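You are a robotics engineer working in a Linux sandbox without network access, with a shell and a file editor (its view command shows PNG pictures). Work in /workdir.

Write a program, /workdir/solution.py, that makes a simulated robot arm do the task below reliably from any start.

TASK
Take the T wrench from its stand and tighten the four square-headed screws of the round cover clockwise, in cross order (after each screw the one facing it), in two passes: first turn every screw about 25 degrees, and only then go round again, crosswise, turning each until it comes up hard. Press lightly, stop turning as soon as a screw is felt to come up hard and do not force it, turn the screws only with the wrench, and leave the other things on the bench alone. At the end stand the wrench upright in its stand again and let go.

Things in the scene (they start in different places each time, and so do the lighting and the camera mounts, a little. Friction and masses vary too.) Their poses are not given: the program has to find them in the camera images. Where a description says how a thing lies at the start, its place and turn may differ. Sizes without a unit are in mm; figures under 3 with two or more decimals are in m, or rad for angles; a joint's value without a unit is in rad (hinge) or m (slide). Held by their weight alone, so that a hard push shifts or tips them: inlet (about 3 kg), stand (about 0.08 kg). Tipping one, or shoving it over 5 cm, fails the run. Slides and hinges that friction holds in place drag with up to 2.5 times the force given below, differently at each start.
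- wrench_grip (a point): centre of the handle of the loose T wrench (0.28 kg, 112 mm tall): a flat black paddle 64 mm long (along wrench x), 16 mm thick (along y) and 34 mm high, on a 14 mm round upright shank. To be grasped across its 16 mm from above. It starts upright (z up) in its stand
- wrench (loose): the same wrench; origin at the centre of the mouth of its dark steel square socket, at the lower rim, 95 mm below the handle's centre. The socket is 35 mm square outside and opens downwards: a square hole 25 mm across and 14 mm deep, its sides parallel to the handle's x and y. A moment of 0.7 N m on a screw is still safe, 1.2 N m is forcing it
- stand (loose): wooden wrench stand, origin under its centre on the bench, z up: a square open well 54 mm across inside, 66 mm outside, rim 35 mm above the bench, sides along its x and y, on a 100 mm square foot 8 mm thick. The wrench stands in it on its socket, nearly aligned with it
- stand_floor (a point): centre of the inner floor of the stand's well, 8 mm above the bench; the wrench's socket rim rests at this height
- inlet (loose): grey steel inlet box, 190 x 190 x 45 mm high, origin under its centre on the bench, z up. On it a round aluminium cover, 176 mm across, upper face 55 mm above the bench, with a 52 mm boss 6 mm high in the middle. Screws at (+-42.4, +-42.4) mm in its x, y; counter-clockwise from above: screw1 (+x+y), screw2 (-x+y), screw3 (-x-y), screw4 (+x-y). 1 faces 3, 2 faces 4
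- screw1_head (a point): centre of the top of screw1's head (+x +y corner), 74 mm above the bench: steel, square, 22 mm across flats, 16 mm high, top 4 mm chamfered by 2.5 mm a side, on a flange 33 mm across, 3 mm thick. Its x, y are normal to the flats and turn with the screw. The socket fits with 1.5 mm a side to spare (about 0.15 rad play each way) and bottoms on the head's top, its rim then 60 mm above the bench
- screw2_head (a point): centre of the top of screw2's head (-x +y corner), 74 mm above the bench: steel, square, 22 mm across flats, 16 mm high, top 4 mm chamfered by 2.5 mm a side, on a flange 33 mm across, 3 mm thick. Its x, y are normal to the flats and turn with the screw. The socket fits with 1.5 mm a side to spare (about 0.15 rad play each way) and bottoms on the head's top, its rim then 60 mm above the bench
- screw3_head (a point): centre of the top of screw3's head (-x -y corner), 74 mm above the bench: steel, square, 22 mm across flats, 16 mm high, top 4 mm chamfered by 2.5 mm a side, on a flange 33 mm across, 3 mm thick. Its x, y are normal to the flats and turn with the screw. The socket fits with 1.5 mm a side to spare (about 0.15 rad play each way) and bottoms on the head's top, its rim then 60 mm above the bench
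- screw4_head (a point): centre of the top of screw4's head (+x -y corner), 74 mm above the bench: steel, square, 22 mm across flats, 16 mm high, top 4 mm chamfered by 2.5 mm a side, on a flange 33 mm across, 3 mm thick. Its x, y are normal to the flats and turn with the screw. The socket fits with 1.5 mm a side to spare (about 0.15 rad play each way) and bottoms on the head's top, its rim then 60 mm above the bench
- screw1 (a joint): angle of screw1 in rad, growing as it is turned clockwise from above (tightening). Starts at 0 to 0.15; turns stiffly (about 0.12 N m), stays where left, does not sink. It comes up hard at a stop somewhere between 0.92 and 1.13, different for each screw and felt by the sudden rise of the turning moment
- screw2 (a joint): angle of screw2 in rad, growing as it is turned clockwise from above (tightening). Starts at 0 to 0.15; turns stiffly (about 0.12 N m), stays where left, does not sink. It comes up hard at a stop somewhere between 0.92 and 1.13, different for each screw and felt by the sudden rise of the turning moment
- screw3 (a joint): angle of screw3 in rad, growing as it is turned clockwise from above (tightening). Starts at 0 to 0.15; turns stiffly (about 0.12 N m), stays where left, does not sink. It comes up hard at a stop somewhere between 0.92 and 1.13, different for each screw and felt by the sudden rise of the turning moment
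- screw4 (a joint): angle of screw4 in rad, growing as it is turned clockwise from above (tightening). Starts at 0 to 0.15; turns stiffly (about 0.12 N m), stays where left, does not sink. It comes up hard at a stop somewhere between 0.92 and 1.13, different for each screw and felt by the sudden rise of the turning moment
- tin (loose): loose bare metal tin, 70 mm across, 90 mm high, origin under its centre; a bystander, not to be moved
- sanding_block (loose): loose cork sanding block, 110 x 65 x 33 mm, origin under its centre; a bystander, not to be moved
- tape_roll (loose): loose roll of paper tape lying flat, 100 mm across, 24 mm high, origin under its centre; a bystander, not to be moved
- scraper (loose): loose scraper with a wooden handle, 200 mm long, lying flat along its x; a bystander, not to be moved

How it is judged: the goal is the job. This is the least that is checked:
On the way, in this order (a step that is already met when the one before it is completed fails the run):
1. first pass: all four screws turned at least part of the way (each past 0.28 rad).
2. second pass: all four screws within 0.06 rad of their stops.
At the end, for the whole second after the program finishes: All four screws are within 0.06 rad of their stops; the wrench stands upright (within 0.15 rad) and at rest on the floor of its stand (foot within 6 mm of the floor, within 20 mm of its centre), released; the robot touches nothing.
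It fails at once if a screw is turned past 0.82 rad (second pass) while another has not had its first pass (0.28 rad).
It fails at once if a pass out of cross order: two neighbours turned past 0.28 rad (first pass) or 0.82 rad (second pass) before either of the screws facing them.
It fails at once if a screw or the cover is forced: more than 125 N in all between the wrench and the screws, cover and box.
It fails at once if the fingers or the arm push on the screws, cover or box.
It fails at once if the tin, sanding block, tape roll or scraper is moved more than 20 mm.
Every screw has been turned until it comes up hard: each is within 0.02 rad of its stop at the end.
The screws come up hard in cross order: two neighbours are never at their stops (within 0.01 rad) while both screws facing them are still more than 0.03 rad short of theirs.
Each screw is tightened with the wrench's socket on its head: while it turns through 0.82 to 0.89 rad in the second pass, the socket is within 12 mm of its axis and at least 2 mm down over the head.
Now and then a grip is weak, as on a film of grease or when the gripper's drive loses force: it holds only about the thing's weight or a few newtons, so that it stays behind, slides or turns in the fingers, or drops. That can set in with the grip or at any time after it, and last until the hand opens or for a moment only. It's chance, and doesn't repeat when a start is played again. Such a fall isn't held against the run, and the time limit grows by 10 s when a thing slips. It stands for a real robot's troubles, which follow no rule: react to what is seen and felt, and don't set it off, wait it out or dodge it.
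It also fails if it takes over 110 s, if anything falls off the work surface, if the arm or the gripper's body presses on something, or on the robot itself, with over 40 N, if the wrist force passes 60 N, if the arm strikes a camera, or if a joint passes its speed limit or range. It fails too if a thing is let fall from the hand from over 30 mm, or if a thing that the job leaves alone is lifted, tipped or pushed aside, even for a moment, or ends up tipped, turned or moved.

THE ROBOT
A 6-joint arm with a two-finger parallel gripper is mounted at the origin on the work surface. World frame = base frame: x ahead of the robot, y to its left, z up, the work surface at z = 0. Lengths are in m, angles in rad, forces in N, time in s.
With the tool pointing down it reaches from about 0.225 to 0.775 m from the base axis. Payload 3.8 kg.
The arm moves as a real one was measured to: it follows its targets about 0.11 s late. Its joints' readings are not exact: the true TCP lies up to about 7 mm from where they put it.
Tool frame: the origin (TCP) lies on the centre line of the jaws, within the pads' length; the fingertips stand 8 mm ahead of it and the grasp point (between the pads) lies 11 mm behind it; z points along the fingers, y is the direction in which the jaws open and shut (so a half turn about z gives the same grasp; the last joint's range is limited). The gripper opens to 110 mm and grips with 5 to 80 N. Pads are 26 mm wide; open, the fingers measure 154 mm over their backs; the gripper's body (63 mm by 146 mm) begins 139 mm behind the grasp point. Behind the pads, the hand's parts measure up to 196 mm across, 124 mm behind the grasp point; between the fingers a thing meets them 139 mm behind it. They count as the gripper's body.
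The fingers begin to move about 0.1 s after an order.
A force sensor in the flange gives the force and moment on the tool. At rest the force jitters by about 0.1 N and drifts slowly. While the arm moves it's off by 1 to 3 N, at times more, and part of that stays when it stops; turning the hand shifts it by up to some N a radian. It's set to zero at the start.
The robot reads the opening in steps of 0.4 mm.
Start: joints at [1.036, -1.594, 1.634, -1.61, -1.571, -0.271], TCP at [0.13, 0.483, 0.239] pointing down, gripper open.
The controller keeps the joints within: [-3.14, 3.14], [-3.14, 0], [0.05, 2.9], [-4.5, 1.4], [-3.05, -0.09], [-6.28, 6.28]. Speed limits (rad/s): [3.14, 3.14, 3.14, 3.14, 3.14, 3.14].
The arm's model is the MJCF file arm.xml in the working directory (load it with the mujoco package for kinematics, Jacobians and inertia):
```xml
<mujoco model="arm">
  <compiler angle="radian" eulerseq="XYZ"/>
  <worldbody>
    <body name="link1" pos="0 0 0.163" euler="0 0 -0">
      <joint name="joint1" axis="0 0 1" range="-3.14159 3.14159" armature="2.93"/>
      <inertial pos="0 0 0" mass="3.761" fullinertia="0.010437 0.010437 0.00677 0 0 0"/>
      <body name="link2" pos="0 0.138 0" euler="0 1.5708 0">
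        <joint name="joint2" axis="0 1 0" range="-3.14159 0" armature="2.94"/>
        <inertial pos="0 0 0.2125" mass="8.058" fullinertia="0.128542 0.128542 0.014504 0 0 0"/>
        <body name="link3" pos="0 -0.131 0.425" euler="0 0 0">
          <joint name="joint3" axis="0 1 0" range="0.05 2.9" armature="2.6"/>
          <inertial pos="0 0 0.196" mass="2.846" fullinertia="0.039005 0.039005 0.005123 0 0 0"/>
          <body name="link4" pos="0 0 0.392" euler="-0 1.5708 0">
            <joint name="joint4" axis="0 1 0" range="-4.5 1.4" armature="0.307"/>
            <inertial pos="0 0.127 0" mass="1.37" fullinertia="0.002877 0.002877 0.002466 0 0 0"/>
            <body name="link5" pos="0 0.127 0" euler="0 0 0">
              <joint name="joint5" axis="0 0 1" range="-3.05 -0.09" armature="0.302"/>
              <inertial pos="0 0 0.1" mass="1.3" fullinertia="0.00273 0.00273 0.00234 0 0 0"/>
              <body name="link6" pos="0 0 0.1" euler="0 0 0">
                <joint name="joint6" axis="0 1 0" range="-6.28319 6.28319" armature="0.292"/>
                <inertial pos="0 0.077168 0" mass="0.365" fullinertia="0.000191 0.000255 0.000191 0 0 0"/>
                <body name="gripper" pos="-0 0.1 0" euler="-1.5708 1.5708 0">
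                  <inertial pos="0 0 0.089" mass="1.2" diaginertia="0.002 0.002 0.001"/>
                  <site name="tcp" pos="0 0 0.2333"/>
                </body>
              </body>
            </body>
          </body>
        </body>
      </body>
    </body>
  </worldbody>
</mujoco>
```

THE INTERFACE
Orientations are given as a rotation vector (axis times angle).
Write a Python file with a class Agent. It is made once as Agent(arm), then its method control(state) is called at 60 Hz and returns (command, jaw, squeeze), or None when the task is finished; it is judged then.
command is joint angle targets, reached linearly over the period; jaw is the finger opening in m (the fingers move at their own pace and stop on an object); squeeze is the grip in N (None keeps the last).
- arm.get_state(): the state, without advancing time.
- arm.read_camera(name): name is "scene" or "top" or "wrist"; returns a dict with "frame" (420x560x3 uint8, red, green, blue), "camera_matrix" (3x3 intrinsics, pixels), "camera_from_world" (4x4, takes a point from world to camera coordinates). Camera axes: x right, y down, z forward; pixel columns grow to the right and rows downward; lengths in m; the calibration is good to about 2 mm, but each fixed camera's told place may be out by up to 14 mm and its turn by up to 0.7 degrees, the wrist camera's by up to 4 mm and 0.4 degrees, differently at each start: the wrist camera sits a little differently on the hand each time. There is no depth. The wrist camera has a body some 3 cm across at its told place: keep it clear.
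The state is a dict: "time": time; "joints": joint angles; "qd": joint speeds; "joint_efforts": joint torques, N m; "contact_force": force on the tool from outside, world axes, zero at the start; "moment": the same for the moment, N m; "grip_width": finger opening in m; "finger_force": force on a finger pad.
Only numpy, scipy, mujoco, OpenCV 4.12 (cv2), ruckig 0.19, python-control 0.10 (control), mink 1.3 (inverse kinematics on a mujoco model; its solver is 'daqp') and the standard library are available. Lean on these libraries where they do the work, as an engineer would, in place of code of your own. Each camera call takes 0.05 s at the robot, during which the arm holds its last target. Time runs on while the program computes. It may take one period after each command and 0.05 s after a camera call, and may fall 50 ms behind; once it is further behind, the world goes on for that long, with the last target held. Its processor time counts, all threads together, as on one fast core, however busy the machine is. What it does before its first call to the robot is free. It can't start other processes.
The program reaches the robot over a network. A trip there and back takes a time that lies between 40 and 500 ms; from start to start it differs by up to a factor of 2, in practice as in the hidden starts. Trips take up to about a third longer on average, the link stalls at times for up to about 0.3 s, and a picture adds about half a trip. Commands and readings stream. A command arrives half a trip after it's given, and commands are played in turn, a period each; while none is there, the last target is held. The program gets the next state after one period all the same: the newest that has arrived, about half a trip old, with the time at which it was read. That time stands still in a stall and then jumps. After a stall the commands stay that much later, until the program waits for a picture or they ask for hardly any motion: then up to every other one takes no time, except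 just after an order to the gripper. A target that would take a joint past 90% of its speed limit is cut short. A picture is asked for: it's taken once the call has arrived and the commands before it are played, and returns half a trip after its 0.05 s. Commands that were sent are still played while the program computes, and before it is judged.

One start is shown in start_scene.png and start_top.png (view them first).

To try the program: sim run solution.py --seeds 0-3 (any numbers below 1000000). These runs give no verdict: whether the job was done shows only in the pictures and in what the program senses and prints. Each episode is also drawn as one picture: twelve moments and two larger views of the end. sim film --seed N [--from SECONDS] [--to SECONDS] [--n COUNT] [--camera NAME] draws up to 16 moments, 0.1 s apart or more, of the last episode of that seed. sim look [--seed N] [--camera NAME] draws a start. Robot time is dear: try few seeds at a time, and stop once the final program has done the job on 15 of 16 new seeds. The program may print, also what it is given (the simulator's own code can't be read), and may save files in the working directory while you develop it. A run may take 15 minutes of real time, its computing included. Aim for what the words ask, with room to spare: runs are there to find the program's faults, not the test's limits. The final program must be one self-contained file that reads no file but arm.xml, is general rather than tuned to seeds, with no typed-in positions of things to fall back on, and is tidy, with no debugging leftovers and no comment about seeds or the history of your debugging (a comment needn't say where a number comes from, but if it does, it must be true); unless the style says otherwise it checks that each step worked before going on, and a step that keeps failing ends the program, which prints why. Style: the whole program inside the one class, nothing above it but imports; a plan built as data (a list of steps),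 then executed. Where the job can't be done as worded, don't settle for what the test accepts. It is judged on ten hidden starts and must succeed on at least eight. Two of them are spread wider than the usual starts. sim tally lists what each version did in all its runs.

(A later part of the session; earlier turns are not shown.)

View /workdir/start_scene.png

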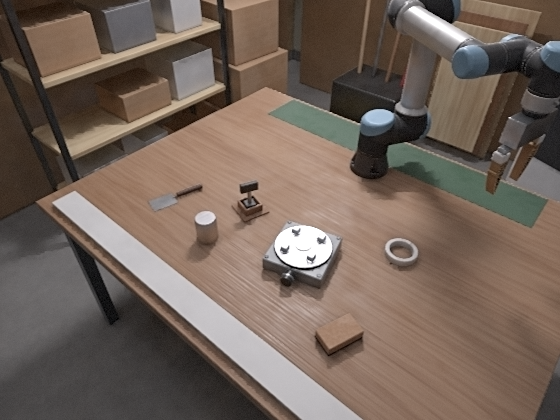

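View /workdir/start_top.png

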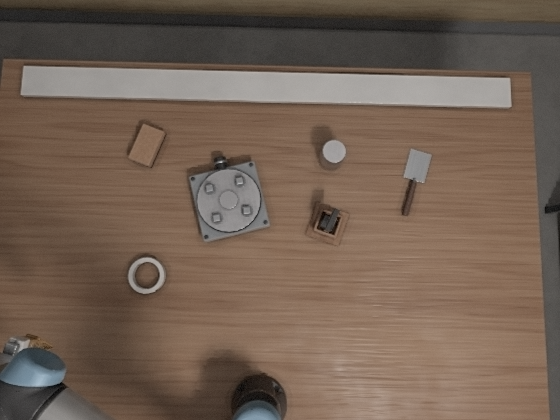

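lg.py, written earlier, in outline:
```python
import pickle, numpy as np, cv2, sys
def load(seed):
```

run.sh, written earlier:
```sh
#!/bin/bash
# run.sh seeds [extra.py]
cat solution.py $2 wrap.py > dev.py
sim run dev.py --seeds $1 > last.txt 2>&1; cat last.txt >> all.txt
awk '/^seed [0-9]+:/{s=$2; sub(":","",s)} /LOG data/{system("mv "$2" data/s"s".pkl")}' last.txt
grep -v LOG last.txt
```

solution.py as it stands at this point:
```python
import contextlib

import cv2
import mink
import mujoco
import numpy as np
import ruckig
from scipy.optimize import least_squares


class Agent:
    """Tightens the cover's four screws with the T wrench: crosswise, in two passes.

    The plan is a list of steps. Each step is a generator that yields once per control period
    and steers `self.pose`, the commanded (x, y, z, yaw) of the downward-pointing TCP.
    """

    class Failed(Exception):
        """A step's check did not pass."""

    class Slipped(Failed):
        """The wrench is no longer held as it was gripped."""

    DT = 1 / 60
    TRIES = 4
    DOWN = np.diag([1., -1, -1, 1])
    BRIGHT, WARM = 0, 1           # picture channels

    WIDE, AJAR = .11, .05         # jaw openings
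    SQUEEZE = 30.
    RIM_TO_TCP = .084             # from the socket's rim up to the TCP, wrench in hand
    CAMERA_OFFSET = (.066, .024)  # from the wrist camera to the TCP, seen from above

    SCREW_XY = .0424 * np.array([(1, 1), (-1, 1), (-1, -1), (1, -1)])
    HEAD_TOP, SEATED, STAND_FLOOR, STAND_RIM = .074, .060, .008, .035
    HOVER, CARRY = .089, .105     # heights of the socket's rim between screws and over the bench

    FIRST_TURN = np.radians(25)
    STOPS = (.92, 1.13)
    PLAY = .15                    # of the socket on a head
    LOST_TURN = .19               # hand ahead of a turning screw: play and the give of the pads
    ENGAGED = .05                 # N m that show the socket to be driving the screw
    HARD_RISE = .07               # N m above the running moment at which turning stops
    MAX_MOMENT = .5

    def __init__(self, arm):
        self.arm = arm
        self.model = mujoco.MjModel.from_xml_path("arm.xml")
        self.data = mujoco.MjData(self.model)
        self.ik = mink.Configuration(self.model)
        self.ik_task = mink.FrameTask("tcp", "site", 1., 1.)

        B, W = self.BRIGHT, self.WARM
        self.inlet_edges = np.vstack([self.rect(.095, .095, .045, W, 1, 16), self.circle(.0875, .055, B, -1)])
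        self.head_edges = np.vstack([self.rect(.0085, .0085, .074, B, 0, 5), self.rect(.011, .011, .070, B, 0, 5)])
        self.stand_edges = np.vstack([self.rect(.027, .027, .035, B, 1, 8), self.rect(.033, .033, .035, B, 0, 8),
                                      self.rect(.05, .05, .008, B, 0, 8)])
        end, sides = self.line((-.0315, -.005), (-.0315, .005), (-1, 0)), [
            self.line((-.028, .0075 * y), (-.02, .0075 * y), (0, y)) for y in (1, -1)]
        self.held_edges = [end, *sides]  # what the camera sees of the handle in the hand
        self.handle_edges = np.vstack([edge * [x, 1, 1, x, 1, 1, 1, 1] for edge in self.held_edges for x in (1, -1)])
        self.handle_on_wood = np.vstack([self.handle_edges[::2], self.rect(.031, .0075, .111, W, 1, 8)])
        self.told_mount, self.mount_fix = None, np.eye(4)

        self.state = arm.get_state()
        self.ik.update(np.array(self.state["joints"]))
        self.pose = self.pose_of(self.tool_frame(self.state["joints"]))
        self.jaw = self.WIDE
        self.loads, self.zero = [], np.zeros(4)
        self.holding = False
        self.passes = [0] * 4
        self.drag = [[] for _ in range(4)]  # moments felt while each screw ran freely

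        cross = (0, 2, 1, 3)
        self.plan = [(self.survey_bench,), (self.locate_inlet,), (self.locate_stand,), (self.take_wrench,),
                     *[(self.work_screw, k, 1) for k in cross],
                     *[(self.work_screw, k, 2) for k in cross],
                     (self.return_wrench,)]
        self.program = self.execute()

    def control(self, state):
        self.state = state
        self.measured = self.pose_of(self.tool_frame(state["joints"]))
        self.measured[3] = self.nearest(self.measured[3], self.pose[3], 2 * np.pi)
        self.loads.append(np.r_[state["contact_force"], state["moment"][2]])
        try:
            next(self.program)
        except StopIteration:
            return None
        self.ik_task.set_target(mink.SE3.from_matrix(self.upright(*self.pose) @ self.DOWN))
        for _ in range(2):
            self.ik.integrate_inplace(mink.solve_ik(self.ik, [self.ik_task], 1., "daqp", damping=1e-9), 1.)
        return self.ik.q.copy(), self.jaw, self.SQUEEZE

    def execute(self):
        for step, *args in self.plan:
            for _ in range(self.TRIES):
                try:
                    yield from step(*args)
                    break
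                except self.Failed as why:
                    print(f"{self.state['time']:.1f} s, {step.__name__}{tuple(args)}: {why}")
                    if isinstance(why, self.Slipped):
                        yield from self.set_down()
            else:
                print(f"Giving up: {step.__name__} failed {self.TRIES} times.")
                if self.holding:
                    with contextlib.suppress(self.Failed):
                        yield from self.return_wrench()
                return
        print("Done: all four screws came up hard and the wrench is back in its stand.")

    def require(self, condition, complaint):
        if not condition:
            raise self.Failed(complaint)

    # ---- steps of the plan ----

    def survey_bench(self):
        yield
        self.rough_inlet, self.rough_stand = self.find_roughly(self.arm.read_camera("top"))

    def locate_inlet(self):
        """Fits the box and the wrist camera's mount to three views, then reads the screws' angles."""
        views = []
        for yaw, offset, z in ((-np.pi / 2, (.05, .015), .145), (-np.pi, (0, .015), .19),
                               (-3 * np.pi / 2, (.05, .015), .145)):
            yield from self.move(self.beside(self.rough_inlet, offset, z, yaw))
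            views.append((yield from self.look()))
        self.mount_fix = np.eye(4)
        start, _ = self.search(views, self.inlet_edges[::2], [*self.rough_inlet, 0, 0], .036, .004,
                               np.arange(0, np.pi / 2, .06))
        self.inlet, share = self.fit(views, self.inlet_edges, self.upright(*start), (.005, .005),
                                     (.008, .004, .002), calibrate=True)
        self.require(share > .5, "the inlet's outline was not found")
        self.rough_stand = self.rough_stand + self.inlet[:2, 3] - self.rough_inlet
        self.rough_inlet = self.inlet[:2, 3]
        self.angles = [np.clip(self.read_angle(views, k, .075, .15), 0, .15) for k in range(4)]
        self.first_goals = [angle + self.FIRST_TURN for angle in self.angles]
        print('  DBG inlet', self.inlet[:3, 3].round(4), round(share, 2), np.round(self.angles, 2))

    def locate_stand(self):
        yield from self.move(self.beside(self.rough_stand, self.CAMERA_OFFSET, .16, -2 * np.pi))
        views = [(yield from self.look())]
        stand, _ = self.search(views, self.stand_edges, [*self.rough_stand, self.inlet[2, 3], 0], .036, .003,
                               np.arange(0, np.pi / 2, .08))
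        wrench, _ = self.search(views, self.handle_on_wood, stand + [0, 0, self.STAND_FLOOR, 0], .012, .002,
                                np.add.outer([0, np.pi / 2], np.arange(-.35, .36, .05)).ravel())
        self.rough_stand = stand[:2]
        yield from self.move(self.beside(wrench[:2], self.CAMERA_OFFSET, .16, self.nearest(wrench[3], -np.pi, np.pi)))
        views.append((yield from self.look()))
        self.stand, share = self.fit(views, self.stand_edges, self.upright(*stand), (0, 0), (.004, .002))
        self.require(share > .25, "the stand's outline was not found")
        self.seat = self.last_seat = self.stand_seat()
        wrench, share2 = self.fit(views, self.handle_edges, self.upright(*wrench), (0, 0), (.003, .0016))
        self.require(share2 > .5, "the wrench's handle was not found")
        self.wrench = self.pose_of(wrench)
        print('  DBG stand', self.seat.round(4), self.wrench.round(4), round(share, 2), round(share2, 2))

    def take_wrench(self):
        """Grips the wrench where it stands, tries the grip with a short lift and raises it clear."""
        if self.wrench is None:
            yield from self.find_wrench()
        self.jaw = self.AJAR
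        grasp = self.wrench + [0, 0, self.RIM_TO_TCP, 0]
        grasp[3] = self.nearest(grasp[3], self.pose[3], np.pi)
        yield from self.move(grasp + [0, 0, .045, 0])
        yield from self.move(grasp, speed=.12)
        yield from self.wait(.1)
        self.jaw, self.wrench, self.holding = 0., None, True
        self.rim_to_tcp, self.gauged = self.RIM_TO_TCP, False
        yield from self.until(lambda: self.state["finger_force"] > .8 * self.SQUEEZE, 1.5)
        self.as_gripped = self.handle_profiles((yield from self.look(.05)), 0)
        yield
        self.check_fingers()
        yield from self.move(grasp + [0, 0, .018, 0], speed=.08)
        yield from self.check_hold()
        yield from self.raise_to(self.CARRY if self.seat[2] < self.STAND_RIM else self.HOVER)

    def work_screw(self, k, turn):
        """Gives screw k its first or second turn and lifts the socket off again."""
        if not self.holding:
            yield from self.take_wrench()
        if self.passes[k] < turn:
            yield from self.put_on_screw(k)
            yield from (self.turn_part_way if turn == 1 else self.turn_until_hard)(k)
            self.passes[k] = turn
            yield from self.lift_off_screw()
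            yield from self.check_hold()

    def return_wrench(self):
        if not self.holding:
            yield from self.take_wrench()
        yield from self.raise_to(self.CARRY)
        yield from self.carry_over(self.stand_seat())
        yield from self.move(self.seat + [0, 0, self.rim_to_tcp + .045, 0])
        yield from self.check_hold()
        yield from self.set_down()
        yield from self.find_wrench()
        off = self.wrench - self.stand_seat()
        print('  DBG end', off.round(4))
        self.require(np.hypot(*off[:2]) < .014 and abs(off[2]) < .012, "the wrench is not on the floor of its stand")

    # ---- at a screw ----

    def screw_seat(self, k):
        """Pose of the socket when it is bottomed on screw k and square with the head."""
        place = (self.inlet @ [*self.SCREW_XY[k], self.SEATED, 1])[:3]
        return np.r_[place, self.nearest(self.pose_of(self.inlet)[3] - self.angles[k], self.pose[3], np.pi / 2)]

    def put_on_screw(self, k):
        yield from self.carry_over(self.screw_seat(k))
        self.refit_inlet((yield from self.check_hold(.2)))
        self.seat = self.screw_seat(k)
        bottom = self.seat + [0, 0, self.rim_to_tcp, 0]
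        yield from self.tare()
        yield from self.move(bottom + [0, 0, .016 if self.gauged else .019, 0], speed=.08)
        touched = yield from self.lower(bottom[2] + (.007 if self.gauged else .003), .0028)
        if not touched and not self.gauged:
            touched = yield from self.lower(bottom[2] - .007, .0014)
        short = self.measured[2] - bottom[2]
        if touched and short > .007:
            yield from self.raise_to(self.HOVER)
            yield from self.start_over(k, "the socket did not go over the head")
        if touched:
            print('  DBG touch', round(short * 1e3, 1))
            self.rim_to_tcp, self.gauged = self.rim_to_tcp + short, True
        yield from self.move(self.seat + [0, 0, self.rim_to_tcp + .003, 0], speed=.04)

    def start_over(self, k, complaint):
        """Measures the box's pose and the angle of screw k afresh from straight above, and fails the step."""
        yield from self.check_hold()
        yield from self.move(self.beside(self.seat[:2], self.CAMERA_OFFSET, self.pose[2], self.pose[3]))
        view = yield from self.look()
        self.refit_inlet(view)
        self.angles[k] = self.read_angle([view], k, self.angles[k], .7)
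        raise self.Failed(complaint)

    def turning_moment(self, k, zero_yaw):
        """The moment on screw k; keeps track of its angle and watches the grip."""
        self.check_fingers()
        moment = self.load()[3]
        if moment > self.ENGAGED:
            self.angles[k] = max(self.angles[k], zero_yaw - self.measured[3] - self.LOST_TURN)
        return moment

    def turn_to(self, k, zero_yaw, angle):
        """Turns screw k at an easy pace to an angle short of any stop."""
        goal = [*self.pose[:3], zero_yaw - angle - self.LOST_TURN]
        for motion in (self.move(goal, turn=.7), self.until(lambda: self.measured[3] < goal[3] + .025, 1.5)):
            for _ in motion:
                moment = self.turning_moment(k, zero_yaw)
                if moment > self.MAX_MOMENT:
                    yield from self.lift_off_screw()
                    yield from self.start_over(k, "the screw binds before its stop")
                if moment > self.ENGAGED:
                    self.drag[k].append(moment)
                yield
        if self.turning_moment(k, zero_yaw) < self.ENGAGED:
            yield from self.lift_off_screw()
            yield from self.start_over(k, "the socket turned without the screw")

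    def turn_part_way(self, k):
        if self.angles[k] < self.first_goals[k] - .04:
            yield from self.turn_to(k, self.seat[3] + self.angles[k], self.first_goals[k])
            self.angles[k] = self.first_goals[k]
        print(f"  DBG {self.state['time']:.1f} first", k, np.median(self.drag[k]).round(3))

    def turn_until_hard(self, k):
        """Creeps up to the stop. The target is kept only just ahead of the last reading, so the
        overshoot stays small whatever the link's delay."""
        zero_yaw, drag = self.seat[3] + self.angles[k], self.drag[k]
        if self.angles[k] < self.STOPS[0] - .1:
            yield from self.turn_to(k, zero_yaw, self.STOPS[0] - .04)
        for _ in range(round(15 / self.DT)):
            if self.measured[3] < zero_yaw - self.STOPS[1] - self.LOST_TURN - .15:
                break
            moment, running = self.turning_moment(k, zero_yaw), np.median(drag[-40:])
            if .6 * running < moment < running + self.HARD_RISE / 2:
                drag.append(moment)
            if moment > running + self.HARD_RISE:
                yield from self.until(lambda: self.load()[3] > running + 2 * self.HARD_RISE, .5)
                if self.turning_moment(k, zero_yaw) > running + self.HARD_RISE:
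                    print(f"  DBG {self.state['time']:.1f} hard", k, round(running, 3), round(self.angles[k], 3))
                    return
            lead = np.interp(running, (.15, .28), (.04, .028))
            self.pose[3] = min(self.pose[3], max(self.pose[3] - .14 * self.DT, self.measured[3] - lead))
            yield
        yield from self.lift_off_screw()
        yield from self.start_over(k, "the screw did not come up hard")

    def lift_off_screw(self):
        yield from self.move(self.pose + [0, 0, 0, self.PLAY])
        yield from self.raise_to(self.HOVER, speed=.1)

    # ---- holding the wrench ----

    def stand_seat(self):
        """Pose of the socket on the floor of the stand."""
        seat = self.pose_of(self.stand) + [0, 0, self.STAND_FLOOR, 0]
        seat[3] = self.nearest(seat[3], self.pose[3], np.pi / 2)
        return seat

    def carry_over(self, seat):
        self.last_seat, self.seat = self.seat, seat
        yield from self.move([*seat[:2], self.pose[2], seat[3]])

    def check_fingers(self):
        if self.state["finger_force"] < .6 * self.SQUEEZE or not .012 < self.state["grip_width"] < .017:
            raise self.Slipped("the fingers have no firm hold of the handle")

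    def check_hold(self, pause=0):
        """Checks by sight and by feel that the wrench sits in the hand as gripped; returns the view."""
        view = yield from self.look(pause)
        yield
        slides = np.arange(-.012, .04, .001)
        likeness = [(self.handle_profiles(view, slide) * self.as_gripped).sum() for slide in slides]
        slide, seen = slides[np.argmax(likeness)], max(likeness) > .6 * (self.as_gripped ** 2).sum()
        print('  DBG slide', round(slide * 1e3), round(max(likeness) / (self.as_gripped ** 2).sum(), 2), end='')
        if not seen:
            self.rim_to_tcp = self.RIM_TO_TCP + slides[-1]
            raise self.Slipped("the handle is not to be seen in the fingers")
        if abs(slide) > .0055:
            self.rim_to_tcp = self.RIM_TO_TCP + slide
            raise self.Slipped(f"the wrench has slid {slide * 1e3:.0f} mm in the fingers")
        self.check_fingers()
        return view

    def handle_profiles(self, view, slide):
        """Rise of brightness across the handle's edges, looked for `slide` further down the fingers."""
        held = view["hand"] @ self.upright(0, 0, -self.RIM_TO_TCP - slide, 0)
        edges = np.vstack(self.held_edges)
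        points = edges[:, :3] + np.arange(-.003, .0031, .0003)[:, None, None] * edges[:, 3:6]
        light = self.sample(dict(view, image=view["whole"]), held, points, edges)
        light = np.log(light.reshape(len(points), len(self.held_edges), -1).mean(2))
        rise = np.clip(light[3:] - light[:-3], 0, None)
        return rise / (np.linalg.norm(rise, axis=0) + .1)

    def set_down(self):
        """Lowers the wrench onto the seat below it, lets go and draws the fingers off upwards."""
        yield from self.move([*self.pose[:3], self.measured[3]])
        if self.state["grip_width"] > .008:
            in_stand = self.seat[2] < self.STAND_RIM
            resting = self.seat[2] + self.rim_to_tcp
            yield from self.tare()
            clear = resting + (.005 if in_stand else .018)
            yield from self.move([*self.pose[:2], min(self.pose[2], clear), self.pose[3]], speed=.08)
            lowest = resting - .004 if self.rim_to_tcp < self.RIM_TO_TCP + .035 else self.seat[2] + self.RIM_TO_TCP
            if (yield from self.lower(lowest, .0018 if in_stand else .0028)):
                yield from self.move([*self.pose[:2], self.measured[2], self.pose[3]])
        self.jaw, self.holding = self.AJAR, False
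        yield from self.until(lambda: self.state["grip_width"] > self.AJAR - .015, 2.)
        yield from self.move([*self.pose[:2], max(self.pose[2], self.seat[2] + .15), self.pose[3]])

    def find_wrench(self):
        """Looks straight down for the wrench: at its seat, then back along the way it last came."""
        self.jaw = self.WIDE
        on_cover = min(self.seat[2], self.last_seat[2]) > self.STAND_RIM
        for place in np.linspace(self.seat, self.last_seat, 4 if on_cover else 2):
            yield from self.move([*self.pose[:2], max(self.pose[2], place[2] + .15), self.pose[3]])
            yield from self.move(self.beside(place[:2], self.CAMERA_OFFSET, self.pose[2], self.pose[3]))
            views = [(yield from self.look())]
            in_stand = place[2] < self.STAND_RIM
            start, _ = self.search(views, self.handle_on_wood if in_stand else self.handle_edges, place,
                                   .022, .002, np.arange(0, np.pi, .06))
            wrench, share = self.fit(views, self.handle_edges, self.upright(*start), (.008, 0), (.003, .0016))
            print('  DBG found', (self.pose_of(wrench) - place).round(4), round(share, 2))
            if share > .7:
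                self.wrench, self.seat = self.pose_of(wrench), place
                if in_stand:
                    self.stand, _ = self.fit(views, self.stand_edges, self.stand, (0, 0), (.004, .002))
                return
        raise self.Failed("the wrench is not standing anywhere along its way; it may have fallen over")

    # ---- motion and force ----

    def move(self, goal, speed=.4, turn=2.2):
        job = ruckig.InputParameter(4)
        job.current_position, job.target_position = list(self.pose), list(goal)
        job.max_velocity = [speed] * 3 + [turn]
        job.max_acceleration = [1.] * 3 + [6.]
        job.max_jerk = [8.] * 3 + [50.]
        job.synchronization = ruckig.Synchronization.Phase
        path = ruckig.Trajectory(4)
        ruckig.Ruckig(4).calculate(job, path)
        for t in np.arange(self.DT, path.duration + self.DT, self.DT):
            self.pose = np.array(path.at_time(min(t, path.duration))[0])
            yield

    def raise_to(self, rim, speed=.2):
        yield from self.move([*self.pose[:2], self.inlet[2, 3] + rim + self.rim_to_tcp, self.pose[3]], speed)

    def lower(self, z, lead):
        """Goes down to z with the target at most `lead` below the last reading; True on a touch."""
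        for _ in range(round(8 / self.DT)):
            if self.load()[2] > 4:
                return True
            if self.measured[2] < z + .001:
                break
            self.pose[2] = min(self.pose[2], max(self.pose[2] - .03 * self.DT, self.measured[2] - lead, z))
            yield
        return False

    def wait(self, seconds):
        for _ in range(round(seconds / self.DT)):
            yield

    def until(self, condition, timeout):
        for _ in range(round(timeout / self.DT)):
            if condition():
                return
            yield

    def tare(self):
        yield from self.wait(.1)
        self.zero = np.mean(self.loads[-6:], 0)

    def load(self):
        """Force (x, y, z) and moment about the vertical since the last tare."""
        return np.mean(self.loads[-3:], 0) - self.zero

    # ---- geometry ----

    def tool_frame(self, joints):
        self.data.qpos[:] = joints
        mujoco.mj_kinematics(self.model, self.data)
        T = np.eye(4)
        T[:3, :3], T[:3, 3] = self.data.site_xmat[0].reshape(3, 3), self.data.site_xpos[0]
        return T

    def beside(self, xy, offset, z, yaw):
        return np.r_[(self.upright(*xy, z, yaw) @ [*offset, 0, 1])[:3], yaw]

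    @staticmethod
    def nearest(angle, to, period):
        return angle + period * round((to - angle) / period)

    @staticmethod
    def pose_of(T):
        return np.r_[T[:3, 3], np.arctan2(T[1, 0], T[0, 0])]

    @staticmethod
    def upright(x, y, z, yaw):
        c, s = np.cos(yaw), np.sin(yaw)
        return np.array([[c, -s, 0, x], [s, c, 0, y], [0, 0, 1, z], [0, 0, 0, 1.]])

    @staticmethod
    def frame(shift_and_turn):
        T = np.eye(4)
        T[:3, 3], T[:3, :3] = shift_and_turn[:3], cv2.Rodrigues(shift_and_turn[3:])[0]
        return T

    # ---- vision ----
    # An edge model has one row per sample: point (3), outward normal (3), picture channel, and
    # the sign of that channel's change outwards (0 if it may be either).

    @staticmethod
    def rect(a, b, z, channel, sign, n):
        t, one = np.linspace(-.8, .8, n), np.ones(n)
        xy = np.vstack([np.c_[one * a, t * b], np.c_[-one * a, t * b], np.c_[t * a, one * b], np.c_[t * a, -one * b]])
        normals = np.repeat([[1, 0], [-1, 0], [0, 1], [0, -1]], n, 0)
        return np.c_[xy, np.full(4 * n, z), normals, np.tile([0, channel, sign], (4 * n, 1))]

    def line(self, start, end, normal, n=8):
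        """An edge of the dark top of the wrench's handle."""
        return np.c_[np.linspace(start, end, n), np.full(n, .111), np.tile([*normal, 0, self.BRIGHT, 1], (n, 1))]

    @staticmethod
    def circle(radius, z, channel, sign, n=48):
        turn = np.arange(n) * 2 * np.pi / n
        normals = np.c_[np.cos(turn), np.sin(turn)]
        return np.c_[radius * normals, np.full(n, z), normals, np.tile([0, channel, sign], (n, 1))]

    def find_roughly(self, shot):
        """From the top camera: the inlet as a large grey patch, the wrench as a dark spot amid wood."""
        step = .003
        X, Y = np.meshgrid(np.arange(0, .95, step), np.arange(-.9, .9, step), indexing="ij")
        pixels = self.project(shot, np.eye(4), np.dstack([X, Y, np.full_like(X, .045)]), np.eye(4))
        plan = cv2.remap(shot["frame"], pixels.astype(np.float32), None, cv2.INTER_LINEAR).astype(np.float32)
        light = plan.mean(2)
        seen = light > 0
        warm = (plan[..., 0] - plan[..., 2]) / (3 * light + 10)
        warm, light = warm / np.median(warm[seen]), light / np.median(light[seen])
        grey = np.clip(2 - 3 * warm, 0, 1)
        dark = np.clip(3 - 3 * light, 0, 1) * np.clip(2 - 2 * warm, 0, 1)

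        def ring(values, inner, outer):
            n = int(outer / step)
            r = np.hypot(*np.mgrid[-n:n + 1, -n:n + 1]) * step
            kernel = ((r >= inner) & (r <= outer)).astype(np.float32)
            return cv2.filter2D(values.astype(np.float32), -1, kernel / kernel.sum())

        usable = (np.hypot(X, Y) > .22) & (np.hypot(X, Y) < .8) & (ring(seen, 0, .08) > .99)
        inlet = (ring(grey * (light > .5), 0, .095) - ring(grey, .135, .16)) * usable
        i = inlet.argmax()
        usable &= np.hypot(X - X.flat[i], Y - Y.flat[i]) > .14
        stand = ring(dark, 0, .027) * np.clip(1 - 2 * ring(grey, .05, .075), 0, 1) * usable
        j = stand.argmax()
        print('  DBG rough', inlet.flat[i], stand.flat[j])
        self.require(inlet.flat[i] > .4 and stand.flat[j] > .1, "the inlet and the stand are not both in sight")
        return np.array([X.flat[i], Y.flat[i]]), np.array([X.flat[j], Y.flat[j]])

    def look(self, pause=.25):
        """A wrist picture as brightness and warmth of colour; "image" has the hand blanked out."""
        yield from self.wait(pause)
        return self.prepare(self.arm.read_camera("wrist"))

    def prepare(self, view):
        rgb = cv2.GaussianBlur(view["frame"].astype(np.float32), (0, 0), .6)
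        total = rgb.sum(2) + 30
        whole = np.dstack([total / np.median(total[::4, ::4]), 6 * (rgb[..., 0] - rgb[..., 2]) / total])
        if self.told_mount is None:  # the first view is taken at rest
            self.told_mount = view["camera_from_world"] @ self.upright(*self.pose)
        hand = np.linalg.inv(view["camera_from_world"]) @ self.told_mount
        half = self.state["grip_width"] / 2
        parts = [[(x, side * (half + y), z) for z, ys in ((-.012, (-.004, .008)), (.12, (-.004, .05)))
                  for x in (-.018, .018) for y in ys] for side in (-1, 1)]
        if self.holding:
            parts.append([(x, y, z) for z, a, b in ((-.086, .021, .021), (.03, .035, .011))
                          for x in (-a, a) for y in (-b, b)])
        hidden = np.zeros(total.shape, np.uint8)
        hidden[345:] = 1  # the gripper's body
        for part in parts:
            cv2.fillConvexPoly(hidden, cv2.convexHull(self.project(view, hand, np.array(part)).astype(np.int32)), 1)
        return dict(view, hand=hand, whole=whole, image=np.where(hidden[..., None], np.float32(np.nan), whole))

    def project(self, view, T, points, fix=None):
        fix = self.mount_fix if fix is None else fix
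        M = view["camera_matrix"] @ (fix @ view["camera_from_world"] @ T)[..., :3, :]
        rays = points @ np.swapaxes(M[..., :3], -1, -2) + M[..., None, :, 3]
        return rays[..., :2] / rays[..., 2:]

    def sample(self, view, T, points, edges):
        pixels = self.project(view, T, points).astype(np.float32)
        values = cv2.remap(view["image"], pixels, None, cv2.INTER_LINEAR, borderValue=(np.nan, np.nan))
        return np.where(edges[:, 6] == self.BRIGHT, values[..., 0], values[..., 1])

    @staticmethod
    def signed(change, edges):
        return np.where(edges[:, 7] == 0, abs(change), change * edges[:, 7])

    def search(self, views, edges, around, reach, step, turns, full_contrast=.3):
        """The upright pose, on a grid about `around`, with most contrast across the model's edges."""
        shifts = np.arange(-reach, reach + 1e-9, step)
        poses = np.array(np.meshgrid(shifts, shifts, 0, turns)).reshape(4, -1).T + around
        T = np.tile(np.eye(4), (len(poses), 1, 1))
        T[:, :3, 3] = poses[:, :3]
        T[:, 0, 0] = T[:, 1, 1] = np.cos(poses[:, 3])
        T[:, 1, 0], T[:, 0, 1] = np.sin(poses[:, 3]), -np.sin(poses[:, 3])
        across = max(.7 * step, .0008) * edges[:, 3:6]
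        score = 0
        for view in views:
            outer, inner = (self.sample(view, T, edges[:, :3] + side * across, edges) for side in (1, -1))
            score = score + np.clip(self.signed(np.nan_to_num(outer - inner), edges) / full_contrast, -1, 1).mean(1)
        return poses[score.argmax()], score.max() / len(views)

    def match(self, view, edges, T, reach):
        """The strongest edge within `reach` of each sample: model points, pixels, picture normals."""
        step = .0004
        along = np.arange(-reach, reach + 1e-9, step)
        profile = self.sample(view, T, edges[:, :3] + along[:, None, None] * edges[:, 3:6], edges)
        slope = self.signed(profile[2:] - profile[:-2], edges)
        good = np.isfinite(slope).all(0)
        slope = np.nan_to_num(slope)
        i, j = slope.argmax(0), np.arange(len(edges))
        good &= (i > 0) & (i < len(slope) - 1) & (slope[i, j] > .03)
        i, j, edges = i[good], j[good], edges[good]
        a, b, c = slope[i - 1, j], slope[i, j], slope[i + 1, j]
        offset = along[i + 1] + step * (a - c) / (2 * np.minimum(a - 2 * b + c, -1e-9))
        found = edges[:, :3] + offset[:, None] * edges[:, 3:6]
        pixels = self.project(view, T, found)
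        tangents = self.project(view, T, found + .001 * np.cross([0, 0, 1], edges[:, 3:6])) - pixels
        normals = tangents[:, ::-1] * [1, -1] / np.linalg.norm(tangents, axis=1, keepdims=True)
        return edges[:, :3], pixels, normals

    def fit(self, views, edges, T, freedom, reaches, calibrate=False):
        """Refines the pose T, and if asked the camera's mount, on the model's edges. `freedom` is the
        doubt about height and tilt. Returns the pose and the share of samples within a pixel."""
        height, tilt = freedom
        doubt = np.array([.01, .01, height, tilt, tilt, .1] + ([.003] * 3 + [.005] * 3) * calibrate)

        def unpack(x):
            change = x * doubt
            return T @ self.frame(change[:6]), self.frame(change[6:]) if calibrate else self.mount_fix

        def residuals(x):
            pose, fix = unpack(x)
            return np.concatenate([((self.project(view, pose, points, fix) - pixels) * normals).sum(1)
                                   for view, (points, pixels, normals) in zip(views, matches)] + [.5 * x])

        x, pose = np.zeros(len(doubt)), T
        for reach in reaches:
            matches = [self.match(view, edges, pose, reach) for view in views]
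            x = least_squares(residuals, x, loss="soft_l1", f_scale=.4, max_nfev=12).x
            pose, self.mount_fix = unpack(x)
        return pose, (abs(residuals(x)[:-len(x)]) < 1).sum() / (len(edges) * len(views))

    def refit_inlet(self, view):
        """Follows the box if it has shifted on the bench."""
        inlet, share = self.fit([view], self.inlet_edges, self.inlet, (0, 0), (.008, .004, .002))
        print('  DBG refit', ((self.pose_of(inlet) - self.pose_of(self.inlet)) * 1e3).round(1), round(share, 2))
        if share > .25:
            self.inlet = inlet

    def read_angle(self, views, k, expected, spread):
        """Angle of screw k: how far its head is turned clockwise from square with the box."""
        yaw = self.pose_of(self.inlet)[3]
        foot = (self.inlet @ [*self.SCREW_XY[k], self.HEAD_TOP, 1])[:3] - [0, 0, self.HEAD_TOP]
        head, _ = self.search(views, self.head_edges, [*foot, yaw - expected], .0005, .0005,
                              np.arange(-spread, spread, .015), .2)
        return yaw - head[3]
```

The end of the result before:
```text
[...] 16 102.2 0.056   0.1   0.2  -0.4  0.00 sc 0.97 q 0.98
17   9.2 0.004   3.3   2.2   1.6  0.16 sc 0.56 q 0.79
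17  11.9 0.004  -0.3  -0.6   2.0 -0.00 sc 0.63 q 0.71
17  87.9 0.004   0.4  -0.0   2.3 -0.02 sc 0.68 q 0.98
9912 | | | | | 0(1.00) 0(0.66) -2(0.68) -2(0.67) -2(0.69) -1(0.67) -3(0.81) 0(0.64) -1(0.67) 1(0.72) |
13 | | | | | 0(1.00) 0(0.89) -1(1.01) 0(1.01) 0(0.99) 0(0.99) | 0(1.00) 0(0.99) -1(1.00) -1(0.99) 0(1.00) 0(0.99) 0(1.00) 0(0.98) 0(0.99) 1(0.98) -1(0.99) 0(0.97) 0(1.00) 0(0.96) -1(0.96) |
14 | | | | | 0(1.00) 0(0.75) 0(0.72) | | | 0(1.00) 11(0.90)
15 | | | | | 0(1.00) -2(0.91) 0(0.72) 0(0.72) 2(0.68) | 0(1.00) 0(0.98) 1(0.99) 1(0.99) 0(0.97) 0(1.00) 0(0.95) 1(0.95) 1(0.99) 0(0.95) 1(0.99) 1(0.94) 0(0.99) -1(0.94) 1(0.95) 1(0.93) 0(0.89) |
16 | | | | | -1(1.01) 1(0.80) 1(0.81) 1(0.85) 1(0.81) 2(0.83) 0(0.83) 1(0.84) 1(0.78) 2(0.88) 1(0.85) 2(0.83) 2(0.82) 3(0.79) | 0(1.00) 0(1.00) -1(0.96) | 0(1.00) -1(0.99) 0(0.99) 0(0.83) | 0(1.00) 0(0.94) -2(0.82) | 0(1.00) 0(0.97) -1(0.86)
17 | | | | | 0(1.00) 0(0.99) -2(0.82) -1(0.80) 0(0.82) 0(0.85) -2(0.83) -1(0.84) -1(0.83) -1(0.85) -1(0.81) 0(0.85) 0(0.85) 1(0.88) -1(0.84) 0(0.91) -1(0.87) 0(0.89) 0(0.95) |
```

```bash
cd /workdir; cat > ed.py <<'E'
s=open('solution.py').read()
def rep(a,b):
    global s
    assert s.count(a)==1,(s.count(a),a)
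    s=s.replace(a,b)
def block(a,b,new):
    global s
    i=s.index(a); j=s.index(b,i); s=s[:i]+new+s[j:]
def save(): open('solution.py','w').write(s)
E
python - <<'E'
exec(open('/workdir/ed.py').read())
rep('''        """The wrench is no longer held as it was gripped."""
''','''        """The wrench is no longer held as it was gripped; `slide` bounds how far it has sunk."""

        def __init__(self, complaint, slide=(0, 0)):
            super().__init__(complaint)
            self.slide = slide
''')
rep("                        yield from self.set_down()","                        yield from self.set_down(why.slide)")
block("    def carry_over","    def check_fingers",'''    def carry_over(self, seat):
        self.seat = seat
        yield from self.move([*seat[:2], self.pose[2], seat[3]])

''')
block("        slide, seen =","    def handle_profiles",'''        slide = slides[np.argmax(likeness)]
        print('  DBG slide', round(slide * 1e3), round(max(likeness) / (self.as_gripped ** 2).sum(), 2), end='')
        if max(likeness) < .4 * (self.as_gripped ** 2).sum():
            raise self.Slipped("the handle is not to be seen in the fingers", (0, slides[-1]))
        if abs(slide) > .0055:
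            raise self.Slipped(f"the wrench has slid {slide * 1e3:.0f} mm in the fingers", (slide - .002, slide + .002))
        self.check_fingers()
        self.last_seat = self.seat
        return view

''')
block("    def set_down","            if (yield from self.lower(lowest",'''    def set_down(self, slide=(0, 0)):
        """Lowers the wrench onto the seat below it, lets go and draws the fingers off upwards."""
        yield from self.move([*self.pose[:3], self.measured[3]])
        if self.state["grip_width"] > .008:
            in_stand = self.seat[2] < self.STAND_RIM
            resting = self.seat[2] + self.rim_to_tcp
            yield from self.tare()
            clear = resting + slide[1] + (.005 if in_stand else .017)
            yield from self.move([*self.pose[:2], min(self.pose[2], clear), self.pose[3]], speed=.08)
''')
rep("self.lower(lowest, .0018","self.lower(resting + slide[0] - .004, .0018")
block("        on_cover = min(","            yield from self.move([*self.pose[:2], max(self.pose[2], place",'''        way = np.hypot(*(self.seat - self.last_seat)[:2])
        over_cover = min(self.seat[2], self.last_seat[2]) > self.STAND_RIM
        for place in np.linspace(self.seat, self.last_seat, 1 if way < .01 else 4 if over_cover else 2):
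''')
rep("            start, _ = self.search(views, self.handle_on_wood","            start, score = self.search(views, self.handle_on_wood")
rep("                                   .022, .002,","                                       .022, .002,")
rep("if share > .7:","if share > .6 and score > .4:")
rep("self.wrench, self.seat = self.pose_of(wrench), place","self.wrench, self.seat, self.last_seat = self.pose_of(wrench), place, place")
rep('''        self.refit_inlet((yield from self.check_hold(.2)))
''','''        view = yield from self.check_hold(.2)
        self.refit_inlet(view)
        if not self.gauged:  # the first touch on a head measures how the wrench sits in this view
            self.as_gripped = self.handle_profiles(view, 0)
''')
save()
E
./run.sh 18-21
```

```text
seed 18: ran (82.28 s, 0.52 s of it while the program computed)
  peaks (forces smoothed over 0.04 s; joint_speed as a share of its limit): {'wrist_N': 15.49, 'joint_speed': 0.75}
  printed:
      DBG rough 0.978182 0.63662994
      DBG inlet [ 0.5737  0.1334 -0.003 ] 0.87 [0.06 0.09 0.08 0.06]
      DBG stand [ 0.5848 -0.172   0.005  -3.0621] [ 0.5856 -0.1752  0.005   0.1799] 0.65 0.86
      DBG slide 0 0.98  DBG slide 0 0.96  DBG refit [ 0.8  0.4 -0.   9.3] 0.47
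      DBG touch -0.2
      DBG 21.6 first 0 0.319
      DBG slide 0 0.98  DBG slide 0 1.0  DBG refit [-0.8 -0.4  0.  -8.7] 0.74
      DBG 27.4 first 2 0.244
      DBG slide 0 1.0  DBG slide 0 1.0  DBG refit [-0.2  0.3  0.  -1.5] 0.76
      DBG 33.2 first 1 0.3
      DBG slide 0 1.0  DBG slide 0 1.0  DBG refit [ 1.   0.  -0.   2.5] 0.44
      DBG 39.0 first 3 0.324
      DBG slide 0 0.99  DBG slide 0 0.99  DBG refit [-0.1  0.5  0.   1.6] 0.38
      DBG 47.6 hard 0 0.341 1.13
      DBG slide 0 0.98  DBG slide 0 0.99  DBG refit [-0.7 -0.9 -0.  -3. ] 0.65
      DBG 56.2 hard 2 0.25 1.159
      DBG slide 0 0.94  DBG slide 0 1.01  DBG refit [-0.4  0.3  0.   2.5] 0.8
      DBG 64.5 hard 1 0.312 1.082
      DBG slide 0 0.97  DBG slide 0 1.0  DBG refit [ 1.4  0.2 -0.   0.6] 0.44
      DBG 72.5 hard 3 0.339 1.028
      DBG slide 0 0.96  DBG slide 0 0.98  DBG found [ 0.0002  0.0003 -0.0001  0.0034] 1.0
      DBG end [ 0.0004  0.0003 -0.0001  0.0039]
    Done: all four screws came up hard and the wrench is back in its stand.
seed 19: ran (80.66 s, 0.47 s of it while the program computed)
  peaks (forces smoothed over 0.04 s; joint_speed as a share of its limit): {'wrist_N': 16.54, 'joint_speed': 0.75}
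  printed:
      DBG rough 0.9975289 0.59230214
      DBG inlet [ 0.6114  0.0958 -0.006 ] 0.83 [0.12 0.05 0.08 0.03]
      DBG stand [ 5.1920e-01 -2.5340e-01  2.0000e-03 -3.0968e+00] [ 0.5186 -0.252   0.002   0.0189] 0.52 0.7
      DBG slide -2 0.8  DBG slide -1 0.72  DBG refit [0.8 0.3 0.  7.1] 0.46
      DBG touch -0.7
      DBG 21.5 first 0 0.236
      DBG slide -1 0.9  DBG slide -1 1.0  DBG refit [-0.9 -0.1 -0.  -7.6] 0.69
      DBG 27.2 first 2 0.269
      DBG slide -2 0.98  DBG slide 0 0.99  DBG refit [0.1 0.2 0.  0.2] 0.69
      DBG 32.8 first 1 0.305
      DBG slide -1 1.0  DBG slide 0 1.0  DBG refit [ 0.2 -0.7 -0.  -4.1] 0.47
      DBG 38.4 first 3 0.185
      DBG slide 0 1.0  DBG slide -2 0.87  DBG refit [0.4 0.8 0.  5. ] 0.44
      DBG 46.0 hard 0 0.229 1.126
      DBG slide 0 0.95  DBG slide -1 0.99  DBG refit [-0.7 -0.5 -0.   0.7] 0.63
      DBG 55.5 hard 2 0.267 1.18
      DBG slide -1 0.83  DBG slide -1 0.99  DBG refit [-0.   0.4  0.  -4.1] 0.74
      DBG 64.0 hard 1 0.307 1.087
      DBG slide -1 0.97  DBG slide 0 1.0  DBG refit [ 1.  -0.6 -0.   0. ] 0.42
      DBG 70.9 hard 3 0.173 1.022
      DBG slide 0 0.93  DBG slide -1 0.84  DBG found [-0.0003  0.0001  0.0016  0.0093] 1.0
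      DBG end [ 0.0001 -0.0004  0.0016  0.0112]
    Done: all four screws came up hard and the wrench is back in its stand.
seed 20: ran (81.56 s, 0.49 s of it while the program computed)
  peaks (forces smoothed over 0.04 s; joint_speed as a share of its limit): {'wrist_N': 15.42, 'joint_speed': 0.74}
  printed:
      DBG rough 0.99831533 0.5639109
      DBG inlet [ 0.5764 -0.0083 -0.0041] 0.86 [0.06 0.12 0.02 0.08]
      DBG stand [ 0.5368 -0.2348  0.0039 -2.6509] [ 0.5388 -0.2355  0.0039  0.3929] 0.64 0.64
      DBG slide 0 0.87  DBG slide 0 0.84  DBG refit [ 0.   0.2  0.  -1.6] 0.71
      DBG touch -0.2
      DBG 21.4 first 0 0.276
      DBG slide -1 0.95  DBG slide 0 1.01  DBG refit [ 0.4 -0.4 -0.  -2.7] 0.49
      DBG 27.3 first 2 0.101
      DBG slide -1 0.99  DBG slide -1 1.02  DBG refit [-0.4  0.5  0.   3. ] 0.74
      DBG 33.2 first 1 0.277
      DBG slide -2 0.87  DBG slide 0 0.99  DBG refit [ 0.9 -0.3 -0.  -3.7] 0.41
      DBG 39.2 first 3 0.184
      DBG slide -1 0.67  DBG slide -1 0.95  DBG refit [-0.9  0.2  0.   5.2] 0.77
      DBG 48.1 hard 0 0.284 1.138
      DBG slide 0 0.99  DBG slide -1 1.0  DBG refit [ 0.9 -0.4 -0.  -2.7] 0.4
      DBG 56.3 hard 2 0.113 1.156
      DBG slide 0 0.96  DBG slide -2 0.89  DBG refit [-0.9  0.5  0.  -0.3] 0.67
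      DBG 64.4 hard 1 0.284 1.082
      DBG slide -1 0.91  DBG slide -3 0.8  DBG refit [ 1.2 -0.3 -0.   0.6] 0.43
      DBG 71.7 hard 3 0.195 1.02
      DBG slide 0 0.97  DBG slide -1 0.8  DBG found [8.000e-04 1.000e-04 9.000e-04 6.295e+00] 0.94
      DBG end [ 7.0000e-04 -2.0000e-04  9.0000e-04  6.2894e+00]
    Done: all four screws came up hard and the wrench is back in its stand.
seed 21: ran (75.99 s, 0.53 s of it while the program computed)
  peaks (forces smoothed over 0.04 s; joint_speed as a share of its limit): {'wrist_N': 14.94, 'joint_speed': 0.75}
  printed:
      DBG rough 0.98606426 0.66055477
      DBG inlet [ 0.5861  0.0169 -0.0051] 0.85 [0.11 0.02 0.   0.12]
      DBG stand [ 4.8720e-01 -2.8960e-01  2.9000e-03 -3.5266e+00] [ 0.4905 -0.2908  0.0029  2.8396] 0.69 0.67
      DBG slide -1 0.92  DBG slide 2 0.93  DBG refit [-0.1  0.   0.  -1.5] 0.71
      DBG touch 0.5
      DBG 20.1 first 0 0.335
      DBG slide 1 0.99  DBG slide 0 0.96  DBG refit [ 0.3  0.2 -0.  -0.3] 0.44
      DBG 25.6 first 2 0.207
      DBG slide 1 0.99  DBG slide 0 0.98  DBG refit [-0.3  0.2  0.  -1.9] 0.66
      DBG 30.9 first 1 0.263
      DBG slide 1 0.99  DBG slide 1 0.94  DBG refit [ 0.3 -0.5  0.   1.8] 0.45
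      DBG 36.3 first 3 0.265
      DBG slide 1 0.98  DBG slide 0 1.0  DBG refit [-0.4  0.   0.   2.3] 0.76
      DBG 44.1 hard 0 0.317 1.133
      DBG slide 0 0.91  DBG slide 1 0.98  DBG refit [ 0.1  0.  -0.   0.8] 0.4
      DBG 52.3 hard 2 0.25 1.178
      DBG slide 1 0.9  DBG slide 1 0.98  DBG refit [-0.3  0.4 -0.  -2.5] 0.56
      DBG 59.7 hard 1 0.263 1.081
      DBG slide 0 0.94  DBG slide 0 0.97  DBG refit [ 0.3 -0.7  0.   2.6] 0.53
      DBG 66.5 hard 3 0.276 1.023
      DBG slide 0 0.89  DBG slide 1 0.94  DBG found [ 1.4000e-03 -2.0000e-04 -0.0000e+00  6.2828e+00] 1.0
      DBG end [ 1.5000e-03 -4.0000e-04 -0.0000e+00  6.2813e+00]
    Done: all four screws came up hard and the wrench is back in its stand.
seed 18 drawn, picture: /workdir/pics/film_16_18.png
seed 19 drawn, picture: /workdir/pics/film_16_19.png
seed 20 drawn, picture: /workdir/pics/film_16_20.png
seed 21 drawn, picture: /workdir/pics/film_16_21.png
4 run
```

```bash
cd /workdir; cat > audit.py <<'E'
from lg import *
import solution
class A:
    def get_state(s): return dict(joints=[1.036,-1.594,1.634,-1.61,-1.571,-.271],time=0)
for seed in sys.argv[1:]:
    s=solution.Agent(A()); V,L=load(seed); V=[v for v in V if v['name']=='wrist']; W=[]
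    for i,v in enumerate(V):
        s.pose=v['pose']; s.state=v['st']; s.mount_fix=V[4]['fix']; s.holding=v['st']['grip_width']<.03; W.append(s.prepare(v))
    c=s.beside(V[1]['pose'][:2],(0,-.015),0,V[1]['pose'][3])
    p,_=s.search(W[:3],s.inlet_edges[::2],[*c[:2],0,0],.036,.004,np.arange(0,np.pi/2,.06))
    s.inlet,_=s.fit(W[:3],s.inlet_edges,s.upright(*p),(.005,.005),(.008,.004,.002)); I0=s.inlet.copy()
    n=L['name']; t=L['t']
    def segs(key):
        m=np.array([key in x for x in n]).astype(int); d=np.diff(np.r_[0,m,0]); return list(zip(np.where(d>0)[0],np.where(d<0)[0]))
    F,H=segs('turn_part_way'),segs('turn_until_hard'); sm=np.convolve(L['ft'][:,5],np.ones(3)/3,'same')
    pk=[sm[a:b+40].max()-np.median(sm[a-15:a]) for a,b in H]; rise=[sm[a:b+40].max()-np.median(sm[b-90:b-45]) for a,b in H]
    out=[]
    if len(F)==4 and len(H)==4:
      for j,k in enumerate((0,2,1,3)):
        s.inlet=I0; a0=s.read_angle(W[:3],k,.075,.15)
        def seen(t0,t1):
            ws=[w for w,v in zip(W,V) if t0<v['st']['time']<t1 and v['st']['grip_width']<.03 and np.hypot(*(v['pose'][:2]-I0[:2,3]))<.09 and np.hypot(*(v['pose'][:2]-(I0@[*s.SCREW_XY[k],0,1])[:2]))>.05]
            return s.read_angle(ws,k,.75,.6) if ws else np.nan
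        out.append('%.2f>%.2f>%.2f'%(a0,seen(t[F[j][1]],t[H[j][0]]),seen(t[H[j][1]],999)))
    last=[w for w,v in zip(W,V) if np.hypot(*(v['pose'][:2]-I0[:2,3]))<.09][-1]
    T,_=s.fit([last],s.inlet_edges,I0,(0,0),(.008,.004,.002))
    print(seed,'peak',np.round(pk,2),'rise',np.round(rise,2),*out,'box moved',((s.pose_of(T)-s.pose_of(I0))*1e3).round(0)[[0,1,3]])
E
python audit.py 18 19 20 21
cat > inject.py <<'E'

_Clean=Agent
class Agent(_Clean):
    """test only: loosens the jaws at chosen moments"""
    def __init__(s,arm):
        super().__init__(arm); s._ev=list(EVENTS); s._on=None; s._n=0
        if SHORT: s.plan[4+SHORT:-1]=[]
    def control(s,st):
        if s._on and s._on[0]=='grease' and st['grip_width']<.021: st=dict(st,finger_force=30.,grip_width=.0144)
        r=super().control(st)
        if r is None: return r
        g=s.program; names=[]
        while g is not None and hasattr(g,'gi_code'): names.append(g.gi_code.co_name); g=g.gi_yieldfrom
        p='/'.join(names)
        if s._on is None and s._ev and s.holding and s._ev[0][0] in p and sum(s.passes)>=s._ev[0][1]:
            s._n+=1
            if s._n>s._ev[0][2]: e=s._ev.pop(0); s._on=[e[3],e[4]]; s._n=0; print('\nINJECT',e,st['time'])
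        if s._on:
            s._on[1]-=1
            if s.jaw>.03 or s._on[1]<-30: s._on=None
            elif s._on[1]>=0: r=(r[0],.0166,r[2])
        return r
E
cat > e1.py <<'E'
EVENTS=[('take_wrench',0,0,'grease',9999),('turn_part_way',0,55,'grease',9999),('turn_part_way',1,25,'drive',9999),('put_on_screw/check_hold',2,0,'grease',4),('return_wrench/check_hold',3,0,'grease',9999)]; SHORT=3
E
cat inject.py >> e1.py; ./run.sh 22 e1.py
```

```text
18 peak [0.57 0.51 0.52 0.57] rise [0.22 0.23 0.21 0.23] 0.06>0.45>1.03 0.06>0.48>1.11 0.12>0.48>1.35 0.06>0.43>nan box moved [ 1. -0. -3.]
19 peak [0.45 0.44 0.48 0.42] rise [0.22 0.18 0.18 0.25] 0.15>0.51>1.09 0.08>0.49>1.14 0.06>0.42>1.35 0.03>0.43>nan box moved [  0.  -1. -11.]
20 peak [0.48 0.37 0.5  0.43] rise [0.2  0.26 0.21 0.24] 0.06>0.40>1.05 0.02>0.42>1.09 0.12>0.51>1.00 0.08>0.49>nan box moved [ 0. -0. -3.]
21 peak [0.54 0.44 0.48 0.45] rise [0.22 0.2  0.2  0.19] 0.09>0.48>1.12 0.02>0.37>1.08 0.02>0.42>1.09 0.12>0.49>nan box moved [-0. -0.  1.]
seed 22: ran (66.75 s, 0.9 s of it while the program computed)
  peaks (forces smoothed over 0.04 s; joint_speed as a share of its limit): {'wrist_N': 10.99, 'joint_speed': 0.75}
  printed:
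      DBG rough 0.98903775 0.8488651
      DBG inlet [ 0.5353  0.0562 -0.0059] 0.89 [0.08 0.12 0.1  0.12]
      DBG stand [ 4.7570e-01 -3.1700e-01  2.1000e-03 -2.8037e+00] [ 0.4731 -0.3183  0.0021  0.1575] 0.62 0.92
    
    INJECT ('take_wrench', 0, 0, 'grease', 9999) 12.1083
      DBG slide 15 0.9513.5 s, take_wrench(): the wrench has slid 15 mm in the fingers
      DBG found [-2.9000e-03 -1.0000e-03  2.0000e-04  2.9664e+00] 0.88
      DBG slide 0 1.0  DBG slide 1 0.98  DBG refit [-0.2  0.3  0.  -0.4] 0.73
      DBG touch 0.3
    
    INJECT ('turn_part_way', 0, 55, 'grease', 9999) 26.4083
      DBG 26.8 first 0 0.189
      DBG slide 25 0.7628.0 s, work_screw(0, 1): the wrench has slid 25 mm in the fingers
      DBG found [ 9.0000e-04 -3.0000e-04 -1.1000e-03  2.6557e+00] 1.0
      DBG slide 0 1.0  DBG slide 0 0.94  DBG refit [ 1.  -0.7 -0.   0.9] 0.46
      DBG touch -1.3
    
    INJECT ('turn_part_way', 1, 25, 'drive', 9999) 38.9917
    39.3 s, work_screw(2, 1): the fingers have no firm hold of the handle
      DBG found [ 1.0000e-04  1.0000e-04 -8.0000e-04  2.9173e+00] 1.0
      DBG slide 0 1.0  DBG slide 0 1.0  DBG refit [ 0.1 -0.  -0.   0.8] 0.43
      DBG touch -0.9
      DBG 51.7 first 2 0.191
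      DBG slide 0 0.98
    INJECT ('put_on_screw/check_hold', 2, 0, 'grease', 4) 53.6083
      DBG slide 2 0.97  DBG refit [-1.   0.6  0.  -1.4] 0.75
      DBG 57.0 first 1 0.266
      DBG slide 3 0.95
    INJECT ('return_wrench/check_hold', 3, 0, 'grease', 9999) 60.5583
      DBG slide 4 0.86  DBG found [-1.0000e-04  1.4000e-03  0.0000e+00  3.1233e+00] 0.96
      DBG end [1.0000e-04 1.1000e-03 0.0000e+00 3.1194e+00]
    Done: all four screws came up hard and the wrench is back in its stand.
seed 22 drawn, picture: /workdir/pics/film_17_22.png
1 run
```

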